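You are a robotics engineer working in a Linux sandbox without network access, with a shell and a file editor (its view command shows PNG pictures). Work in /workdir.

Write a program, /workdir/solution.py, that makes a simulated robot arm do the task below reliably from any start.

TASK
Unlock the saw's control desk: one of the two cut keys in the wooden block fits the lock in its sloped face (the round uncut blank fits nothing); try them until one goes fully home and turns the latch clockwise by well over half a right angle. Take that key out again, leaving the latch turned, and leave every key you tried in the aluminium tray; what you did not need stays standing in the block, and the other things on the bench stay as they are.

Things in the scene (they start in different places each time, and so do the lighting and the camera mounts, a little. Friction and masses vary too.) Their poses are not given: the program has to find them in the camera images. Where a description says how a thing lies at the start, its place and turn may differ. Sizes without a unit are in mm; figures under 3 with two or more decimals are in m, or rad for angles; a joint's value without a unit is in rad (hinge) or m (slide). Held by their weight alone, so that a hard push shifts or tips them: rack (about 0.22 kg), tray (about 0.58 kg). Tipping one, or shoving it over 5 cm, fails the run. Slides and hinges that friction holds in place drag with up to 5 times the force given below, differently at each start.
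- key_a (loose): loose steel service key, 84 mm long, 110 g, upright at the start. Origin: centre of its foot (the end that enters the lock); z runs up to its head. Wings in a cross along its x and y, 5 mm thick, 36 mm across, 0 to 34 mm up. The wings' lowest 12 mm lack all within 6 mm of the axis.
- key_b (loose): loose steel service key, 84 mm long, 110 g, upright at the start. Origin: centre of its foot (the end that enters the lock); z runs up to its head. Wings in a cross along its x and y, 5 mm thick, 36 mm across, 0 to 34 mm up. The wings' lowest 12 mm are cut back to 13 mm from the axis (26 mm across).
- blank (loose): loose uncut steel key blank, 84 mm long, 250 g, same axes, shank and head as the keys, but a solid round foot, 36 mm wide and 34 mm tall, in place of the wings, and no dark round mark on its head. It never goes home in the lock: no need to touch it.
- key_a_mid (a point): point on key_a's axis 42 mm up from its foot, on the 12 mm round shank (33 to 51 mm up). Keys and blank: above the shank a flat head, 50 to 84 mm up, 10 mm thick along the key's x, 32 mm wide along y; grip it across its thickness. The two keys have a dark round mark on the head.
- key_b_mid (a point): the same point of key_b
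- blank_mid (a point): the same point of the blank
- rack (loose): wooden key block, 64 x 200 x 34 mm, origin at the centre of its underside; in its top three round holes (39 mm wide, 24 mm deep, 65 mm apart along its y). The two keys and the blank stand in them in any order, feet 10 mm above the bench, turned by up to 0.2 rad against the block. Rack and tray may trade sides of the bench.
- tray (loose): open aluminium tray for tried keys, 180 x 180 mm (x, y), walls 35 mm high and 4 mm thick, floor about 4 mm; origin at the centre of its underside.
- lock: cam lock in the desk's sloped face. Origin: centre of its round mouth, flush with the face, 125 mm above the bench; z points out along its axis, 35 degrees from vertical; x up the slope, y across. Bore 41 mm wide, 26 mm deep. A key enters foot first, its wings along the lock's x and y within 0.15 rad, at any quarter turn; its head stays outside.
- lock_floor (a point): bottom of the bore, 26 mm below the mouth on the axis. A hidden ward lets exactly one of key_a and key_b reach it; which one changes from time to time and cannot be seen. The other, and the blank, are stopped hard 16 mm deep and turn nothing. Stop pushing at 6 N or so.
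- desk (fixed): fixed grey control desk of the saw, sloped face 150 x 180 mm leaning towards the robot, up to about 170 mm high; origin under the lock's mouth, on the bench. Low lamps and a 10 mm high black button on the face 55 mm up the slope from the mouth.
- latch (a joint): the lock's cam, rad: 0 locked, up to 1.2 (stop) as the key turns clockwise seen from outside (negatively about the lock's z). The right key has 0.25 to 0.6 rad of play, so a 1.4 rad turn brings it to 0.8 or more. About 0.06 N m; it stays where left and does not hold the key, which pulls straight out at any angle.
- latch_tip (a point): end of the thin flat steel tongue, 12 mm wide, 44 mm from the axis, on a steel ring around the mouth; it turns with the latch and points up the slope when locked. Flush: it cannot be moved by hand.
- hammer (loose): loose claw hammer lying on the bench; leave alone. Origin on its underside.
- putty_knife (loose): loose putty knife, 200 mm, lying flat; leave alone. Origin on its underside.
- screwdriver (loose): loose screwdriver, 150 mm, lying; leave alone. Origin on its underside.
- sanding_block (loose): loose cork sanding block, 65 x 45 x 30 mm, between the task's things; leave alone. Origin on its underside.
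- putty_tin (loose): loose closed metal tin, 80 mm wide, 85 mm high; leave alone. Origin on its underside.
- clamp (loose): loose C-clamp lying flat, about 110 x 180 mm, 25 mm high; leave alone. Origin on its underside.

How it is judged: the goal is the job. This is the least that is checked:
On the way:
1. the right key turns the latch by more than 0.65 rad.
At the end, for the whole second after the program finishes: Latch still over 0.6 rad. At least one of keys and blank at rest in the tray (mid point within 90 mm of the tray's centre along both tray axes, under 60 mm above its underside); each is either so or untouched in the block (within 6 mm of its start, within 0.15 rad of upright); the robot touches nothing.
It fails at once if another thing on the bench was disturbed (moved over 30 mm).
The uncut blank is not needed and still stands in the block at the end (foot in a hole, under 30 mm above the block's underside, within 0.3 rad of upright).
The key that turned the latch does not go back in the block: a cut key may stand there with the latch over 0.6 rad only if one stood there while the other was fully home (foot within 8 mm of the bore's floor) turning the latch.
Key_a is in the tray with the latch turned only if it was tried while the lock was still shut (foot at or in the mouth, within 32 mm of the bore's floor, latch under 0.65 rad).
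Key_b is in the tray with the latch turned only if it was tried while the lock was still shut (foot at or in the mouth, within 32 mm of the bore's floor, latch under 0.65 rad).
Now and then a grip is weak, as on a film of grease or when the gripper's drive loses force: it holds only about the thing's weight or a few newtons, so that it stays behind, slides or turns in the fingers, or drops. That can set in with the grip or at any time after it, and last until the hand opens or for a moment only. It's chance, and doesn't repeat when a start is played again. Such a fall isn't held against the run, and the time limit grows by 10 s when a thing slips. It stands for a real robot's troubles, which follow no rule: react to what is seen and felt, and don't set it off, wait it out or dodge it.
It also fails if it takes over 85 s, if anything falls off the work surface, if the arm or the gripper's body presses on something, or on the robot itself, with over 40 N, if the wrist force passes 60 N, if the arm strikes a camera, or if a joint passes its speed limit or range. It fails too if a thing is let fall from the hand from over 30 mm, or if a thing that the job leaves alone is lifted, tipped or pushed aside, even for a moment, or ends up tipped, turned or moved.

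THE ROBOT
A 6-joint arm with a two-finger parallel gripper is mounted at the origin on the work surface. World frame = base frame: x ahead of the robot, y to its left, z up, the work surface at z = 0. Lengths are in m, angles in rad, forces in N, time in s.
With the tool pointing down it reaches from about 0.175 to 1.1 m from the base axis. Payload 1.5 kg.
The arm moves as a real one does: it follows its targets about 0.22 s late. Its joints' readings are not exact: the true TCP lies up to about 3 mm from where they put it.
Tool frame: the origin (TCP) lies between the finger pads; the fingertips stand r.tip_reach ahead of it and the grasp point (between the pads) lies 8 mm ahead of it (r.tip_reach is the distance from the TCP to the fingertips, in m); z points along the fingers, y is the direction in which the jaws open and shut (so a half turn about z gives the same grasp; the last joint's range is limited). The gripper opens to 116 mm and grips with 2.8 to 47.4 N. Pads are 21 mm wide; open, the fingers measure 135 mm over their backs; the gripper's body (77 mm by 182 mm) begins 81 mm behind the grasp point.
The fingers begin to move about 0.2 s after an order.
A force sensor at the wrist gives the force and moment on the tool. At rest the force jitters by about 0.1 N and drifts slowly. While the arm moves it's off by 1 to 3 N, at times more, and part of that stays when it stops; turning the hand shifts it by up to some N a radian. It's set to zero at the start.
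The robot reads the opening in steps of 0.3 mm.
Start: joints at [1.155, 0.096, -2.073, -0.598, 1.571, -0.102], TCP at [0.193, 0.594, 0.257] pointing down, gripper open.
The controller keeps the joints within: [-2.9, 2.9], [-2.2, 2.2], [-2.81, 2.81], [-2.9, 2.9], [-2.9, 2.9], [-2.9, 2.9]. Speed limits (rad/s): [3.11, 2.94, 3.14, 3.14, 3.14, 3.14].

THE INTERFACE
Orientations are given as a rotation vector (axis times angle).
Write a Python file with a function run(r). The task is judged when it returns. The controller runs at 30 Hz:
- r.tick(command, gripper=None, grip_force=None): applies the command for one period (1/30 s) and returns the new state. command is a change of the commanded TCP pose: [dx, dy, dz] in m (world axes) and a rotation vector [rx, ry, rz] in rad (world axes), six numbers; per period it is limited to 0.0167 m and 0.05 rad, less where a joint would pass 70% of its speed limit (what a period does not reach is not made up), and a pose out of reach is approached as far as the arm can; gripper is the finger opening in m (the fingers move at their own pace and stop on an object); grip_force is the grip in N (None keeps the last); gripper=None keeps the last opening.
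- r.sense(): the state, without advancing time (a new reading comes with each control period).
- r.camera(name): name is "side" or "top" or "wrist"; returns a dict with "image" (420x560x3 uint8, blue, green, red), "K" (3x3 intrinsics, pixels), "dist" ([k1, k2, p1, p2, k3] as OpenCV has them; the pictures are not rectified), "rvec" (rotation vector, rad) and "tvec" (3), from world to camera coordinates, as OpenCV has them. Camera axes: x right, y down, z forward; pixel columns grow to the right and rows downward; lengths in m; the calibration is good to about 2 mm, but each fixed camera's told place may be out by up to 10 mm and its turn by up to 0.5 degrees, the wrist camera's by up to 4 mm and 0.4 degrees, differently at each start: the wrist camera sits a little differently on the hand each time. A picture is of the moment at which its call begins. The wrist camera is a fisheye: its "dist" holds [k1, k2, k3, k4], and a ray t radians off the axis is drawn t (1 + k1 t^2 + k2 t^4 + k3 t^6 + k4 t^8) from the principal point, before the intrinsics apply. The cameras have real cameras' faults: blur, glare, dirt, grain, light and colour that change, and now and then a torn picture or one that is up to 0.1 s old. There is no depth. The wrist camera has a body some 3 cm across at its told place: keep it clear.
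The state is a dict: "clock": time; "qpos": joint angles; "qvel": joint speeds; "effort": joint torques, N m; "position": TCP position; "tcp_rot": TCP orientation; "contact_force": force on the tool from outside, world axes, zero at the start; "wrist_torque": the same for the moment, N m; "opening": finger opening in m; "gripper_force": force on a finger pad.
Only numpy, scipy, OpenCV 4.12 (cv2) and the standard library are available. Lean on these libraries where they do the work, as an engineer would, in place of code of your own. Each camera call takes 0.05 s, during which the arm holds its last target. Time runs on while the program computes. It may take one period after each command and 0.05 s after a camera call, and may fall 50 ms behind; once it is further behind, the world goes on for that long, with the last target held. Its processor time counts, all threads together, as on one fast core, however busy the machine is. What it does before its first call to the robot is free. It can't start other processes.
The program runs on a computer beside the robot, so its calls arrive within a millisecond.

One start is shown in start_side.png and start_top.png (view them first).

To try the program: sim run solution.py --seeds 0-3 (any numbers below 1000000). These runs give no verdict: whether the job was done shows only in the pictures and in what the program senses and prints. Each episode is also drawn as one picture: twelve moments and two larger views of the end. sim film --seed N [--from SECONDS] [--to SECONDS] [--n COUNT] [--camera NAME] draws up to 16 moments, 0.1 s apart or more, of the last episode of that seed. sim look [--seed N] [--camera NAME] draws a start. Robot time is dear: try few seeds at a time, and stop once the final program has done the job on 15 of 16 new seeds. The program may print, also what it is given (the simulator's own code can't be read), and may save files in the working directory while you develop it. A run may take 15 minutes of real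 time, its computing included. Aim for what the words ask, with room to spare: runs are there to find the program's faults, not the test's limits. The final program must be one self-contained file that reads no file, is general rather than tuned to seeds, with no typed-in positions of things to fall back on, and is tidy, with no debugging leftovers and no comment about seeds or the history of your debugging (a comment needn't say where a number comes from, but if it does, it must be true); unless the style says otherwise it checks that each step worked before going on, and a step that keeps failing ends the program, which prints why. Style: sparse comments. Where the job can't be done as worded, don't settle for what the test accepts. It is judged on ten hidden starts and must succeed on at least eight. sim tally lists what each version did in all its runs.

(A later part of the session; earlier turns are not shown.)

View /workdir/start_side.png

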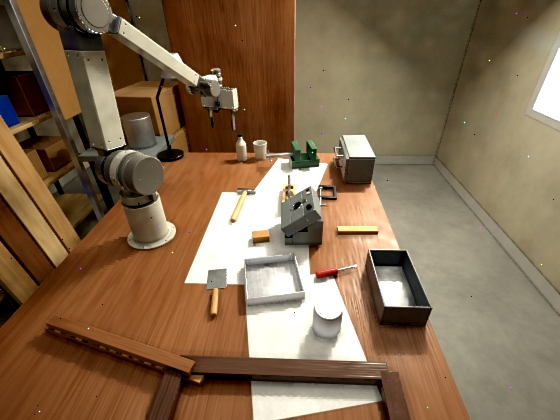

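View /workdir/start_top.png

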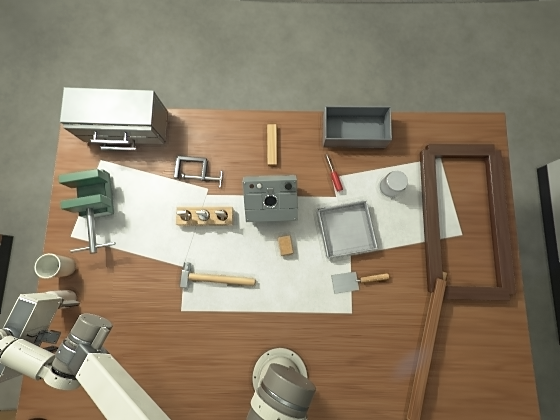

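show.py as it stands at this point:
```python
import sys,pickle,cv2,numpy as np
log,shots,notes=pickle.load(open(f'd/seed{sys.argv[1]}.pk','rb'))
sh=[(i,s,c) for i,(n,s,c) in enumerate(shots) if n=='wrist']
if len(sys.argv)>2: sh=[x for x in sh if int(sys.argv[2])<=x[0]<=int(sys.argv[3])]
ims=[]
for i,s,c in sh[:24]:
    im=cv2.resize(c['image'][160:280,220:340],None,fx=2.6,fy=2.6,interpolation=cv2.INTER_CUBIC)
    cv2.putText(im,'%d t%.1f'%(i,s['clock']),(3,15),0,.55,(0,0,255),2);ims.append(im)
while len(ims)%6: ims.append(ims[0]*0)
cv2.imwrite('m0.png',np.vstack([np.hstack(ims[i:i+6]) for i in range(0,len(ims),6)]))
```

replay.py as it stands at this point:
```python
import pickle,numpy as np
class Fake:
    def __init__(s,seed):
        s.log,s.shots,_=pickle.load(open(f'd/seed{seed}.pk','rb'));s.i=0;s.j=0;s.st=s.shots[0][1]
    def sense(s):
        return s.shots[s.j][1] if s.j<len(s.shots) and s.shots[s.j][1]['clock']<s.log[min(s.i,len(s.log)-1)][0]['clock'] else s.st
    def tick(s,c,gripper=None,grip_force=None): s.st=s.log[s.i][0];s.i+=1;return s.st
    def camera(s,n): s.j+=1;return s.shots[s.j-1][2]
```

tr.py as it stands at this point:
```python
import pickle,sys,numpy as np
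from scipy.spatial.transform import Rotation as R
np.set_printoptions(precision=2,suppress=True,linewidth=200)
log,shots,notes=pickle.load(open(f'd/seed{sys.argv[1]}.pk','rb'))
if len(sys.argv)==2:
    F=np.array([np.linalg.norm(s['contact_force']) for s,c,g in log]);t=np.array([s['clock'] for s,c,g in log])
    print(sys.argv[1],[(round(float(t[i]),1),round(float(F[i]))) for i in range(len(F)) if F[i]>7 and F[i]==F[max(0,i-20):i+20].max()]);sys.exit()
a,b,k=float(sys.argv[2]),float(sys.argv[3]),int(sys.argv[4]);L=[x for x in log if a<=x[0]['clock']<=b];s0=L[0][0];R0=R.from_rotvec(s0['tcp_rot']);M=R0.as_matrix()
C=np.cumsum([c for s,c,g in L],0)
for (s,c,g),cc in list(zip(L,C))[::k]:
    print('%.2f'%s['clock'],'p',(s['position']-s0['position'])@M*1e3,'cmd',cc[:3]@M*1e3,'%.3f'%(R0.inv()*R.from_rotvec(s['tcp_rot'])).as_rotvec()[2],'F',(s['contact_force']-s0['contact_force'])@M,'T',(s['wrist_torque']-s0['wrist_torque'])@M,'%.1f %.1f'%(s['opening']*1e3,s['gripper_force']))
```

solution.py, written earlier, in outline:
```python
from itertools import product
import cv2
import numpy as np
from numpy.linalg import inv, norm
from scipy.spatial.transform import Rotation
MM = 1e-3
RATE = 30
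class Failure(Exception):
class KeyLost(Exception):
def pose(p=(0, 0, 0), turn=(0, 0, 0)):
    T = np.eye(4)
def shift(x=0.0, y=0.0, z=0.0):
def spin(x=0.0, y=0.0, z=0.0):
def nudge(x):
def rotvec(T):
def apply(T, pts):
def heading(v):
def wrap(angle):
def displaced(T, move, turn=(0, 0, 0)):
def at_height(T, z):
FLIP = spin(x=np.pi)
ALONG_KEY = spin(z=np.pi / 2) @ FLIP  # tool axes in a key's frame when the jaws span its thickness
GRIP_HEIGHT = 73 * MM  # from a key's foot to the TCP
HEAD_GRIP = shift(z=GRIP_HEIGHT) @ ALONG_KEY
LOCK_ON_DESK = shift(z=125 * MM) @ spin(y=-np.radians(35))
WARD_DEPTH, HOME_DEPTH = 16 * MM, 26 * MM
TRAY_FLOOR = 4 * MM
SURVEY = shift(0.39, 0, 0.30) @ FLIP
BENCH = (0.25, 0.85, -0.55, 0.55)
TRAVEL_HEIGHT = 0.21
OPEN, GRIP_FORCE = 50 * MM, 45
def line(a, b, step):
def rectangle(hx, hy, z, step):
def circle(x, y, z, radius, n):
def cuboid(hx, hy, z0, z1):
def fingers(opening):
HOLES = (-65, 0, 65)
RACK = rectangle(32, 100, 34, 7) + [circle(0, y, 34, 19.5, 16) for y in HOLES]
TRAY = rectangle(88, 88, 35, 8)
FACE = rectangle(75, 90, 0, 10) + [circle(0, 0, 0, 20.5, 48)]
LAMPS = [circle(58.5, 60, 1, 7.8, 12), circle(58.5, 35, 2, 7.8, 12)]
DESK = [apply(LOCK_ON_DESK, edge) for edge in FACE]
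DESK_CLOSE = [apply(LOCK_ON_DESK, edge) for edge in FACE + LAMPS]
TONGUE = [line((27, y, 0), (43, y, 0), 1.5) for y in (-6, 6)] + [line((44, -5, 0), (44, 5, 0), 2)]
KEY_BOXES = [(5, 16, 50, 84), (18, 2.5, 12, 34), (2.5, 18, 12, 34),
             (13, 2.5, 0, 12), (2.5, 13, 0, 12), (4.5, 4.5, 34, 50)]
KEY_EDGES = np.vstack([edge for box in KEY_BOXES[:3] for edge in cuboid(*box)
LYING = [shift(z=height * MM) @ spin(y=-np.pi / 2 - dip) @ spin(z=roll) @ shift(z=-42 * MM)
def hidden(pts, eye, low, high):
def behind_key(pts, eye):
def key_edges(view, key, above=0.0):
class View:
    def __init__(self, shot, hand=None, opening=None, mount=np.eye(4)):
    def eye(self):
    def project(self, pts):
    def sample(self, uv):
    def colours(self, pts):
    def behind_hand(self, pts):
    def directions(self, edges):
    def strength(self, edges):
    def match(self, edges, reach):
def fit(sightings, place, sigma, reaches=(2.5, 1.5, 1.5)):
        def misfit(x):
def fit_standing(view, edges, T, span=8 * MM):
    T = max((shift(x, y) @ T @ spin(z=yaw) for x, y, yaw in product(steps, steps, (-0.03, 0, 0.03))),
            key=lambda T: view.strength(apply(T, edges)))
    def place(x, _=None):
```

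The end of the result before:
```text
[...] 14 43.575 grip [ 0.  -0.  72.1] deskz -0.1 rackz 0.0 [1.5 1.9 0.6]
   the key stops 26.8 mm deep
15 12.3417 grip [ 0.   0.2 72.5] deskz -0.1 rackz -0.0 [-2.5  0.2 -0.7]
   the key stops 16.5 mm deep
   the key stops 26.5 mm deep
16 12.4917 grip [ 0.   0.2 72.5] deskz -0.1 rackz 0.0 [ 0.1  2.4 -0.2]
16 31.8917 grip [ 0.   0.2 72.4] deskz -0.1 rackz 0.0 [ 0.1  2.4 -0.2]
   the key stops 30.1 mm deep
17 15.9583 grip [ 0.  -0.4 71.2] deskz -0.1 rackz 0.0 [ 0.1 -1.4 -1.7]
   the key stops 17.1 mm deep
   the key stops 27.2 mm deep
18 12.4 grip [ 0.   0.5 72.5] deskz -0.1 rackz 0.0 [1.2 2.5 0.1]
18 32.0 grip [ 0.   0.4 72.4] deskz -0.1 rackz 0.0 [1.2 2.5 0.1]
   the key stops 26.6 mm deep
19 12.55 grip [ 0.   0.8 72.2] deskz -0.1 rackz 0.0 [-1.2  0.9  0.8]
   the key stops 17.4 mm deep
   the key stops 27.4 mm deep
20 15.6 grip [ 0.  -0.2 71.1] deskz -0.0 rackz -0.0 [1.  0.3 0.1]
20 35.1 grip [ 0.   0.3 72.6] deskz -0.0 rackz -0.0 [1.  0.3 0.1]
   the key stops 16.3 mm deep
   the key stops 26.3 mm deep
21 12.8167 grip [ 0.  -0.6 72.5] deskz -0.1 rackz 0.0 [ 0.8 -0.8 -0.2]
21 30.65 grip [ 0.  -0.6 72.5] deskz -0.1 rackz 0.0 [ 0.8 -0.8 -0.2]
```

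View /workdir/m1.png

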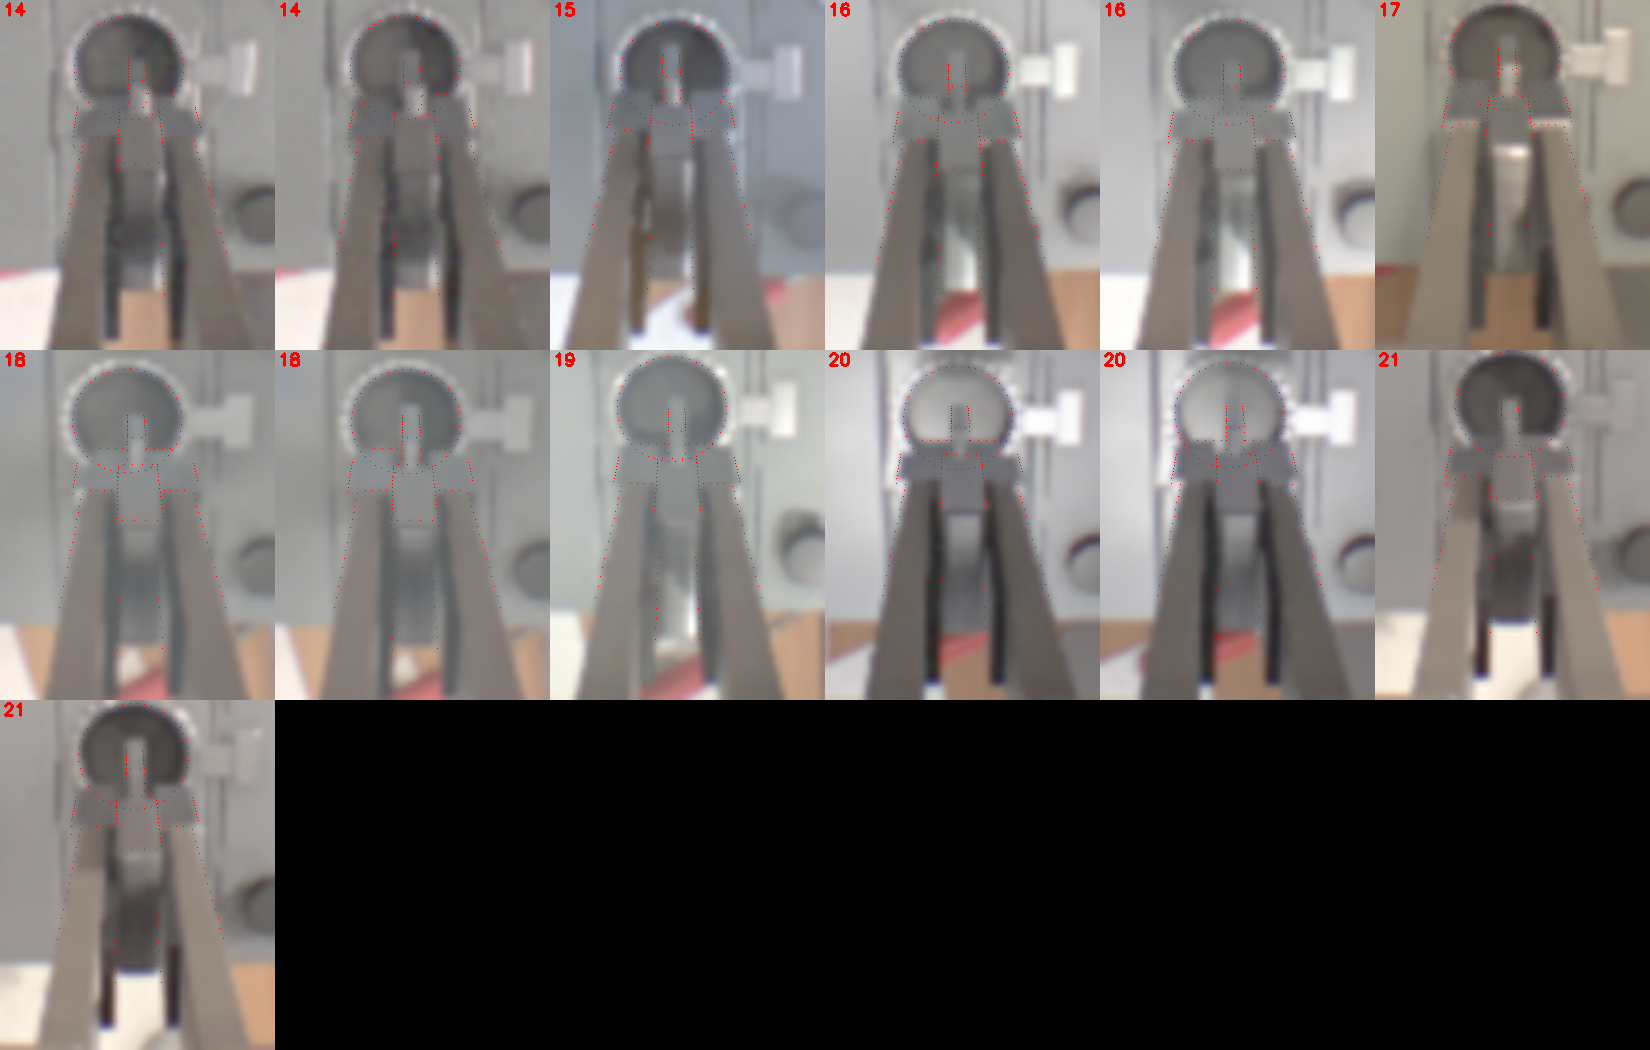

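```bash
cd /workdir; python3 - <<'E'
import pickle,numpy as np
for seed in range(2,22):
    log,shots,_=pickle.load(open(f'd/seed{seed}.pk','rb'));g=None;ev=[];t0=0
    for s,c,gr in log:
        if gr is not None: g=gr;t0=s['clock']
        if g==0 and s['clock']>t0+.55 and s['gripper_force']<38: ev.append('%.2f(%.1f):%.0f'%(s['clock'],s['clock']-t0,s['gripper_force']))
    print(seed,' '.join(ev[:40]))
E
python3 show.py 17 8 16; cp m0.png m2.png; python3 show.py 14 8 16; python3 -c "
import cv2,numpy as np;cv2.imwrite('m0.png',np.vstack([cv2.imread('m0.png'),cv2.imread('m2.png')]))"
cat > t10.py <<'E'
from solution import *
import pickle,time
np.set_printoptions(precision=1,suppress=True,linewidth=220)
for seed,views,grip,t,desk,rack in pickle.load(open('slides.pk','rb')):
    sl=np.arange(-16,31)*MM;xs=np.arange(-3,3.1,.75)*MM
    def cl(view,s):
        key=view.hand@inv(grip)@shift(z=-s);ed=key_edges(view,key);ed=ed[np.abs(ed[:,1,0]-ed[:,0,0])>.9*MM];top=ed[:,0,2]>.06
        return [[view.strength(apply(key@shift(y=x),e)) for e in (ed[top],ed[~top])] for x in xs]
    c=np.mean([[cl(v,s) for s in sl] for v in views],0).mean(2)
    o=c-.004*(xs/MM)**2
    i,j=np.unravel_index(o.argmax(),c.shape);k=o[abs(sl)<.0025].max()
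    print(seed,'%.1f'%t,'lock' if (views[0].hand)[2,2]>-.9 else '    ','s %.0f x %.1f  %.2f  near0 %.2f'%(sl[i]*1e3,xs[j]*1e3,o.max(),k))
E
python3 t10.py
```

View /workdir/m0.png

```text
2 
3 
4 
5 
6 
7 9.61(0.7):19 9.64(0.8):6 9.68(0.8):3 9.71(0.8):3 9.74(0.9):3 9.78(0.9):3 9.81(0.9):3 9.84(1.0):3 9.88(1.0):3 9.91(1.0):3 9.94(1.1):2 9.97(1.1):0 15.97(3.3):25 16.01(3.4):9 16.04(3.4):6 16.07(3.4):5
8 
9 
10 
11 
12 
13 16.58(8.3):19 16.62(8.4):9 16.65(8.4):8 16.68(8.4):8 16.72(8.4):7 16.75(8.5):7
14 9.39(0.7):15 9.43(0.8):10 9.46(0.8):9 9.49(0.8):9 9.53(0.9):9 9.56(0.9):9 9.59(0.9):9 9.62(1.0):9 9.66(1.0):8 9.69(1.0):9 40.56(0.7):35 40.59(0.8):34 40.62(0.8):34 40.66(0.8):34 40.69(0.9):34 40.73(0.9):34 40.76(0.9):34 40.79(1.0):34 40.83(1.0):34 40.86(1.0):34 40.89(1.1):34 40.92(1.1):34 40.96(1.1):34 40.99(1.2):34 41.02(1.2):34 41.06(1.2):34 41.09(1.3):34 41.12(1.3):34 41.16(1.3):34 41.29(1.5):34 41.33(1.5):34 41.36(1.5):34 41.39(1.6):34 41.42(1.6):34 41.46(1.6):34 41.49(1.7):34 41.52(1.7):34 41.56(1.7):34 41.59(1.8):34 41.62(1.8):34
15 
16 
17 
18 
19 
20 9.35(0.7):25 9.38(0.8):8 9.42(0.8):5 9.45(0.8):5 9.48(0.9):5 9.52(0.9):5 9.55(0.9):5 9.58(1.0):5 9.62(1.0):5 9.65(1.0):5 9.68(1.1):5 9.72(1.1):5 9.75(1.1):5 9.78(1.2):5 9.82(1.2):5 9.85(1.2):5 9.88(1.3):5 9.92(1.3):5 9.95(1.3):5 10.08(1.5):5 10.12(1.5):5 10.15(1.5):5 10.18(1.6):5 10.22(1.6):5 10.25(1.6):5 10.28(1.7):5 10.32(1.7):5 10.35(1.7):5 10.38(1.8):5
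21 
14 10.0      s 2 x 0.0  0.26  near0 0.26
14 13.4      s -2 x -0.8  0.24  near0 0.24
14 15.9 lock s -1 x -0.8  0.26  near0 0.26
14 33.0      s 3 x 0.0  0.35  near0 0.17
14 41.2      s -2 x -0.8  0.35  near0 0.35
14 43.6 lock s -1 x -0.8  0.22  near0 0.22
14 56.0      s -2 x 0.8  0.24  near0 0.24
15 10.0      s 6 x -1.5  0.25  near0 0.24
15 12.3 lock s 28 x 1.5  0.31  near0 0.28
15 24.9      s 4 x -0.8  0.26  near0 0.26
16 10.0      s 29 x 1.5  0.34  near0 0.30
16 12.5 lock s 29 x 0.8  0.25  near0 0.24
16 20.0      s 3 x -0.8  0.33  near0 0.32
16 29.2      s 1 x -0.8  0.37  near0 0.37
16 31.9 lock s 2 x -0.8  0.31  near0 0.31
16 44.7      s -3 x 0.0  0.38  near0 0.37
17 9.9      s 30 x 0.0  0.24  near0 0.07
17 13.6      s 6 x -0.8  0.35  near0 0.07
17 16.0 lock s 6 x -0.8  0.42  near0 0.10
17 30.2      s 30 x 1.5  0.21  near0 0.14
18 10.0      s 0 x 0.0  0.15  near0 0.15
18 12.4 lock s 5 x -2.3  0.21  near0 0.21
18 20.1      s -2 x -0.8  0.27  near0 0.27
18 29.3      s -2 x 0.0  0.24  near0 0.24
18 32.0 lock s 5 x -2.3  0.22  near0 0.21
18 44.7      s 0 x -1.5  0.33  near0 0.33
19 9.8      s 1 x -1.5  0.29  near0 0.29
19 12.6 lock s 30 x 0.0  0.14  near0 0.14
19 25.0      s 2 x -0.8  0.30  near0 0.30
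20 10.0      s 18 x -0.8  0.63  near0 0.10
20 13.2      s 1 x -0.8  0.41  near0 0.41
20 15.6 lock s 1 x -1.5  0.40  near0 0.40
20 23.4      s 5 x -2.3  0.48  near0 0.47
20 32.5      s 3 x -1.5  0.33  near0 0.33
20 35.1 lock s 1 x -1.5  0.34  near0 0.34
20 47.8      s 3 x -1.5  0.38  near0 0.37
21 10.3      s 6 x -2.3  0.35  near0 0.32
21 12.8 lock s 2 x -0.8  0.30  near0 0.30
21 19.9      s 1 x -1.5  0.26  near0 0.26
21 28.2      s 3 x -1.5  0.26  near0 0.23
21 30.6 lock s 0 x 0.0  0.27  near0 0.27
21 43.0      s 3 x -2.3  0.33  near0 0.29
```

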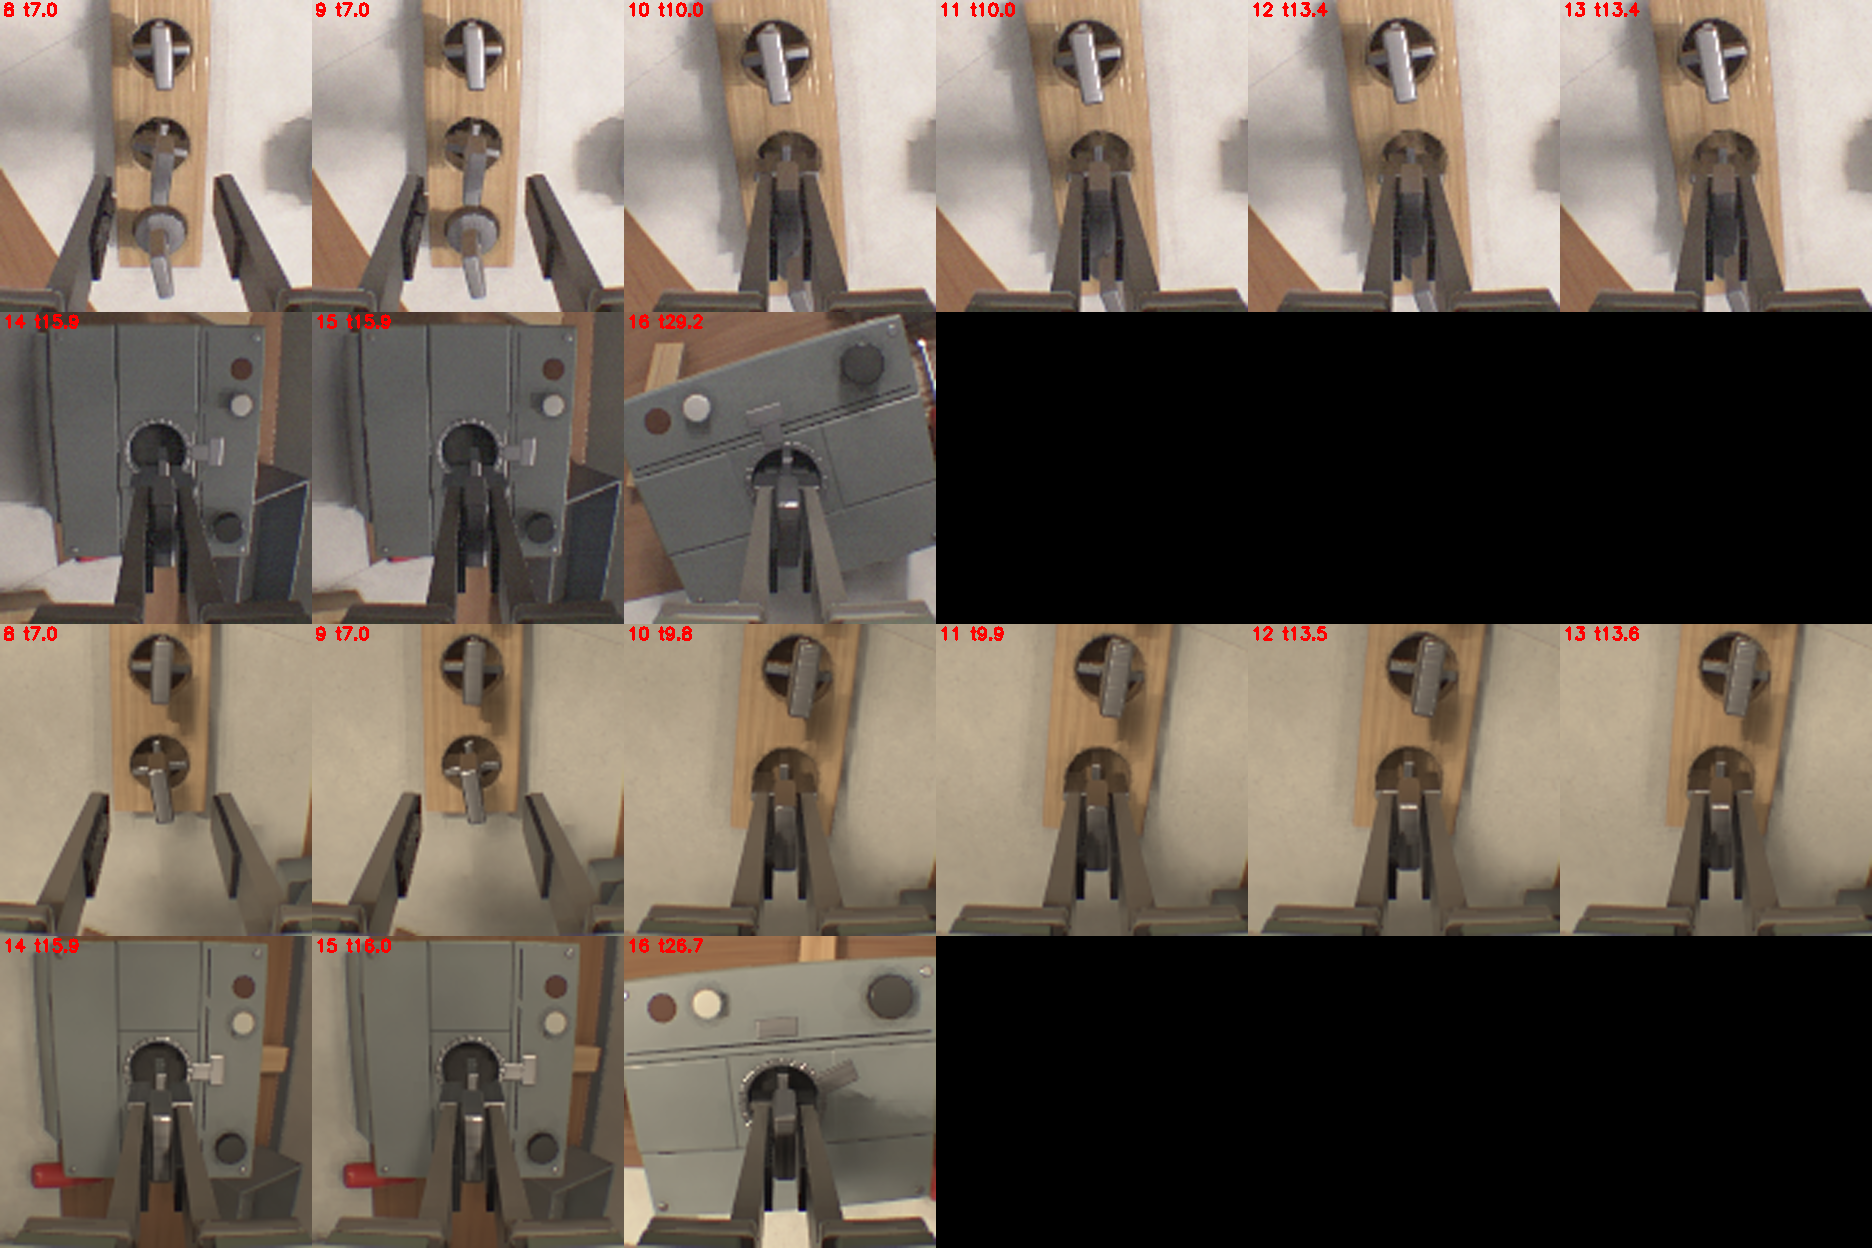

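```bash
cd /workdir; cat > t11.py <<'E'
from solution import *
import solution as S,pickle
from replay import Fake
np.set_printoptions(precision=1,suppress=True,linewidth=220)
ims=[]
fk=S.fit_key
def draw(v,pts,box=(150,265,250,315)):
    a=v.image[box[0]:box[1],box[2]:box[3]];im=cv2.resize((255*(a/a.max())**.7).astype(np.uint8),None,fx=5,fy=5,interpolation=cv2.INTER_CUBIC)
    for p in v.project(pts): cv2.circle(im,(int((p[0]-box[2]+.5)*5),int((p[1]-box[0]+.5)*5)),1,(0,0,255),-1)
    ims.append(im)
def hook(views,key,sig,above=0):
    v=views[0];o=fk(views,key,(.002,.002,1e-5,1e-4,1e-4,.1),above);print(seed,(inv(key)@o[0])[:3,3]*1e3,o[1]*100,(inv(key)@fk(views,key,(.002,.002,.003,1e-4,1e-4,.1),above)[0])[:3,3]*1e3)
    if seed in(17,14,21): draw(v,np.vstack([apply(key,key_edges(v,key,above)[:,0]),apply(job.rack,np.vstack(RACK)[:,0]),apply(v.hand,np.vstack(fingers(v.opening))[:,0])]),(150,265,245,320))
    return fk(views,key,sig,above)
S.fit_key=hook
Job.say=lambda s,t:0
for seed in range(14,22):
    job=Job(Fake(seed));job.run()
cv2.imwrite('m1.png',np.hstack(ims))
E
python3 t11.py; python3 tr.py 17 7 14 4
```

View /workdir/m1.png

```text
14 [ 0.1 -0.5  0. ] 39.87202 [ 0.  -0.4  0.4]
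14 [-0.8 -0.8  0. ] 34.356735 [-0.8 -0.6  0.6]
15 [-0.3 -0.1 -0. ] 44.456135 [-0.3 -0.1 -0.1]
16 [ 0.3  0.1 -0. ] 32.352562 [ 0.3 -0.1 -0.4]
16 [-1.2 -0.3 -0. ] 39.290337 [-1.2 -0.3  0. ]
17 [-1.   0.2 -0. ] 38.359734 [-1.   0.1 -0.1]
18 [ 0.7 -0.8  0. ] 31.277905 [ 0.7 -0.8  0.1]
18 [ 0.2 -1.   0. ] 27.761871 [ 0.2 -0.9  0.5]
19 [ 0.6 -0.  -0. ] 34.1329 [ 0.5 -0.1 -0.4]
20 [ 0.7  0.3 -0. ] 37.06559 [ 0.7  0.2 -0.1]
20 [ 0.1 -0.1  0. ] 37.629154 [ 0.1 -0.1 -0. ]
21 [ 1.4 -0.1  0. ] 39.654224 [ 1.4 -0.1  0.3]
21 [ 1.3 -0.2  0. ] 42.51724 [ 1.3 -0.2  0.1]
7.11 p [0. 0. 0.] cmd [-0.  -0.   0.4] 0.000 F [0. 0. 0.] T [0. 0. 0.] 50.0 0.0
7.24 p [0.25 0.24 0.19] cmd [-0.01 -0.04  6.03] -0.000 F [-0.05 -0.06 -0.45] T [-0.01  0.    0.01] 50.0 0.0
7.38 p [0.6  1.21 2.73] cmd [-0.03 -0.1  17.68] -0.007 F [-0.05  0.22 -0.45] T [-0.01 -0.   -0.02] 50.0 0.0
7.51 p [1.12 2.85 9.93] cmd [-0.06 -0.18 30.54] -0.024 F [ 1.01  0.41 -0.09] T [-0.02 -0.01 -0.01] 50.0 0.0
7.64 p [ 1.46  4.1  20.78] cmd [-0.08 -0.24 40.98] -0.047 F [ 1.09  0.47 -0.92] T [-0.03 -0.   -0.01] 50.0 0.0
7.78 p [ 0.78  1.77 33.6 ] cmd [-0.09 -0.27 45.  ] -0.069 F [ 0.63 -0.48  0.53] T [-0.02 -0.01 -0.01] 50.0 0.0
7.91 p [ 0.28  0.04 41.62] cmd [-0.09 -0.27 45.  ] -0.083 F [0.5  0.13 0.82] T [-0.01 -0.01 -0.02] 50.0 0.0
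8.04 p [ 0.33  0.1  43.76] cmd [-0.09 -0.27 45.  ] -0.089 F [ 0.03  0.14 -0.39] T [-0.03  0.   -0.  ] 50.0 0.0
8.18 p [ 0.42  0.32 44.04] cmd [-0.15 -0.33 45.18] -0.091 F [-0.31  0.16 -0.37] T [-0.02 -0.   -0.01] 50.0 0.0
8.31 p [ 0.38  0.18 44.47] cmd [-0.38 -0.55 45.85] -0.092 F [-0.19  0.19 -0.49] T [-0.02 -0.   -0.01] 50.0 0.0
8.44 p [ 0.27 -0.18 45.24] cmd [-0.59 -0.69 46.3 ] -0.092 F [-0.01 -0.48  0.01] T [-0.02  0.   -0.  ] 50.0 0.0
8.57 p [ 0.18 -0.53 45.95] cmd [-0.64 -0.7  46.36] -0.093 F [-0.11 -0.29 -0.24] T [-0.03 -0.   -0.01] 50.0 0.0
8.71 p [ 0.13 -0.68 46.28] cmd [-0.64 -0.7  46.36] -0.093 F [ 0.05  0.21 -0.17] T [-0.02 -0.01 -0.01] 48.5 0.0
8.84 p [ 0.14 -0.69 46.34] cmd [-0.64 -0.7  46.36] -0.093 F [ 0.04  0.03 -0.29] T [-0.03 -0.01 -0.01] 33.8 0.0
8.97 p [ 0.13 -0.69 46.36] cmd [-0.64 -0.7  46.36] -0.093 F [-0.04 -0.17 -0.33] T [-0.02 -0.01 -0.  ] 16.5 0.0
9.11 p [ 0.14 -0.67 46.35] cmd [-0.64 -0.7  46.36] -0.093 F [-0.19  0.04 -0.55] T [-0.05  0.01 -0.01] 9.7 45.0
9.24 p [ 0.14 -0.65 46.33] cmd [-0.64 -0.7  44.11] -0.093 F [-0.02  0.17 -0.55] T [-0.05  0.01 -0.01] 9.7 45.0
9.38 p [ 0.14 -0.66 46.34] cmd [-0.63 -0.71 38.26] -0.093 F [ 0.04  0.01 -0.18] T [-0.05  0.01 -0.01] 9.7 45.0
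9.51 p [-0.11 -1.51 44.1 ] cmd [-0.61 -0.71 31.73] -0.093 F [-0.05  0.11  1.43] T [-0.17 -0.01 -0.01] 9.7 45.0
9.64 p [-0.13 -1.68 37.28] cmd [-0.61 -0.71 28.58] -0.093 F [-0.42  0.09  1.07] T [-0.07  0.   -0.01] 9.7 45.0
9.78 p [-0.16 -1.8  31.98] cmd [-0.61 -0.71 28.36] -0.093 F [-0.3  -0.28  0.99] T [-0.05 -0.01 -0.01] 9.7 45.0
10.01 p [-0.38 -2.31 29.96] cmd [-0.61 -0.71 27.86] -0.093 F [0.09 0.23 0.58] T [-0.22  0.03 -0.01] 9.7 45.0
10.14 p [-0.46 -2.6  29.72] cmd [-0.6  -0.71 24.86] -0.093 F [0.23 0.57 1.04] T [-0.21  0.01 -0.  ] 9.7 45.0
10.28 p [-0.54 -2.86 27.96] cmd [-0.6  -0.72 19.69] -0.093 F [0.   0.38 1.28] T [-0.13 -0.02 -0.01] 9.7 45.0
10.41 p [-0.25 -1.89 23.28] cmd [-0.59 -0.72 14.86] -0.093 F [-0.24 -1.1   0.89] T [-0.02 -0.   -0.01] 9.7 45.0
10.54 p [ 0.04 -0.93 17.84] cmd [-0.58 -0.72 12.52] -0.093 F [-0.51 -0.07  0.65] T [-0.03  0.01  0.  ] 9.7 45.0
10.68 p [ 0.14 -0.61 14.21] cmd [-0.58 -0.72 12.36] -0.093 F [-0.07 -0.29  0.9 ] T [-0.03 -0.   -0.01] 9.7 45.0
10.81 p [ 0.11 -0.69 12.97] cmd [-0.58 -0.72 12.36] -0.093 F [0.32 0.04 1.  ] T [-0.01 -0.01 -0.01] 9.7 45.0
10.94 p [ 0.16 -0.54 12.53] cmd [-0.58 -0.72 12.36] -0.093 F [-0.2  -0.06 -0.17] T [-0.   -0.   -0.01] 20.0 0.0
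11.07 p [ 0.1  -0.58 12.47] cmd [-0.58 -0.72 12.36] -0.093 F [ 0.08  0.01 -0.37] T [-0.   -0.01 -0.01] 21.8 0.0
11.21 p [-0.35 -0.41 12.45] cmd [-0.59 -0.72 15.62] -0.092 F [-0.03 -0.16 -0.01] T [-0.02 -0.01  0.  ] 22.1 0.0
11.34 p [-0.43 -0.39 12.58] cmd [-0.6  -0.71 24.12] -0.092 F [-0.22  0.11 -0.34] T [-0.02  0.   -0.  ] 22.1 0.0
11.47 p [ 0.05  1.32 16.45] cmd [-0.62 -0.71 34.59] -0.092 F [-0.31 -0.03 -1.11] T [-0.01  0.   -0.01] 22.1 0.0
11.61 p [ 0.29  2.25 26.14] cmd [-0.63 -0.7  43.09] -0.092 F [-0.94 -1.35 -0.26] T [ 0.03 -0.   -0.  ] 22.1 0.1
11.74 p [ 0.35  2.53 35.81] cmd [-0.64 -0.7  46.36] -0.092 F [-0.5   0.05 -0.31] T [-0.03  0.    0.  ] 22.1 0.0
11.88 p [-0.21  0.61 42.92] cmd [-0.64 -0.7  46.36] -0.092 F [-0.17  0.14 -0.33] T [-0.01 -0.02 -0.02] 22.1 0.0
12.01 p [-0.41 -0.12 45.23] cmd [-0.64 -0.7  46.36] -0.092 F [-0.19 -0.06 -0.47] T [-0.01 -0.01  0.  ] 22.1 0.0
12.14 p [-0.39 -0.04 45.55] cmd [-0.71 -0.84 46.7 ] -0.092 F [-0.01  0.1  -0.38] T [-0.02 -0.   -0.  ] 22.1 0.0
12.28 p [-0.43 -0.18 45.97] cmd [-0.84 -1.11 47.32] -0.092 F [ 0.23  0.24 -0.13] T [-0.02  0.01 -0.01] 22.1 0.0
12.41 p [-0.55 -0.6  46.77] cmd [-0.94 -1.27 47.7 ] -0.092 F [-0.33 -0.12 -0.34] T [-0.02 -0.01 -0.01] 22.1 0.0
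12.54 p [-0.64 -0.95 47.41] cmd [-0.94 -1.27 47.7 ] -0.092 F [-0.   -0.18 -0.34] T [-0.02 -0.01 -0.01] 22.1 0.0
12.68 p [-0.68 -1.05 47.65] cmd [-0.94 -1.27 47.7 ] -0.092 F [-0.19  0.08 -0.25] T [-0.03 -0.01 -0.01] 17.6 0.0
12.81 p [-0.69 -1.05 47.68] cmd [-0.94 -1.27 47.7 ] -0.092 F [-0.2   0.23 -1.18] T [-0.06 -0.06 -0.01] 9.7 45.0
12.94 p [-0.69 -1.04 47.67] cmd [-0.9  -1.2  45.28] -0.092 F [-0.23  0.25 -0.92] T [-0.07 -0.05 -0.02] 9.7 45.0
13.07 p [-0.69 -1.04 47.66] cmd [-0.79 -1.02 38.99] -0.092 F [-0.08  0.23 -0.85] T [-0.08 -0.05 -0.01] 9.7 45.0
13.21 p [-0.95 -2.02 45.25] cmd [-0.67 -0.82 31.98] -0.092 F [-0.17 -0.27  1.  ] T [-0.02 -0.02 -0.02] 9.7 45.0
13.34 p [-0.99 -2.22 38.14] cmd [-0.61 -0.72 28.6 ] -0.092 F [0.39 0.27 1.47] T [-0. -0. -0.] 9.7 45.0
13.47 p [-1.03 -2.39 32.65] cmd [-0.61 -0.71 28.36] -0.092 F [-0.26 -0.38  0.38] T [-0.02 -0.02 -0.01] 9.7 45.0
13.71 p [-1.15 -2.83 30.5 ] cmd [-0.61 -0.71 27.39] -0.092 F [-0.22  0.21  0.98] T [-0.11 -0.03 -0.01] 9.7 45.0
13.84 p [-0.91 -1.98 29.21] cmd [-0.6  -0.72 21.61] -0.092 F [ 0.07 -0.52  1.87] T [-0.01 -0.01 -0.01] 9.7 45.0
13.97 p [-0.74 -1.38 25.17] cmd [-0.58 -0.72 13.57] -0.092 F [0.08 0.27 1.88] T [-0.01 -0.01 -0.01] 9.7 45.0
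```

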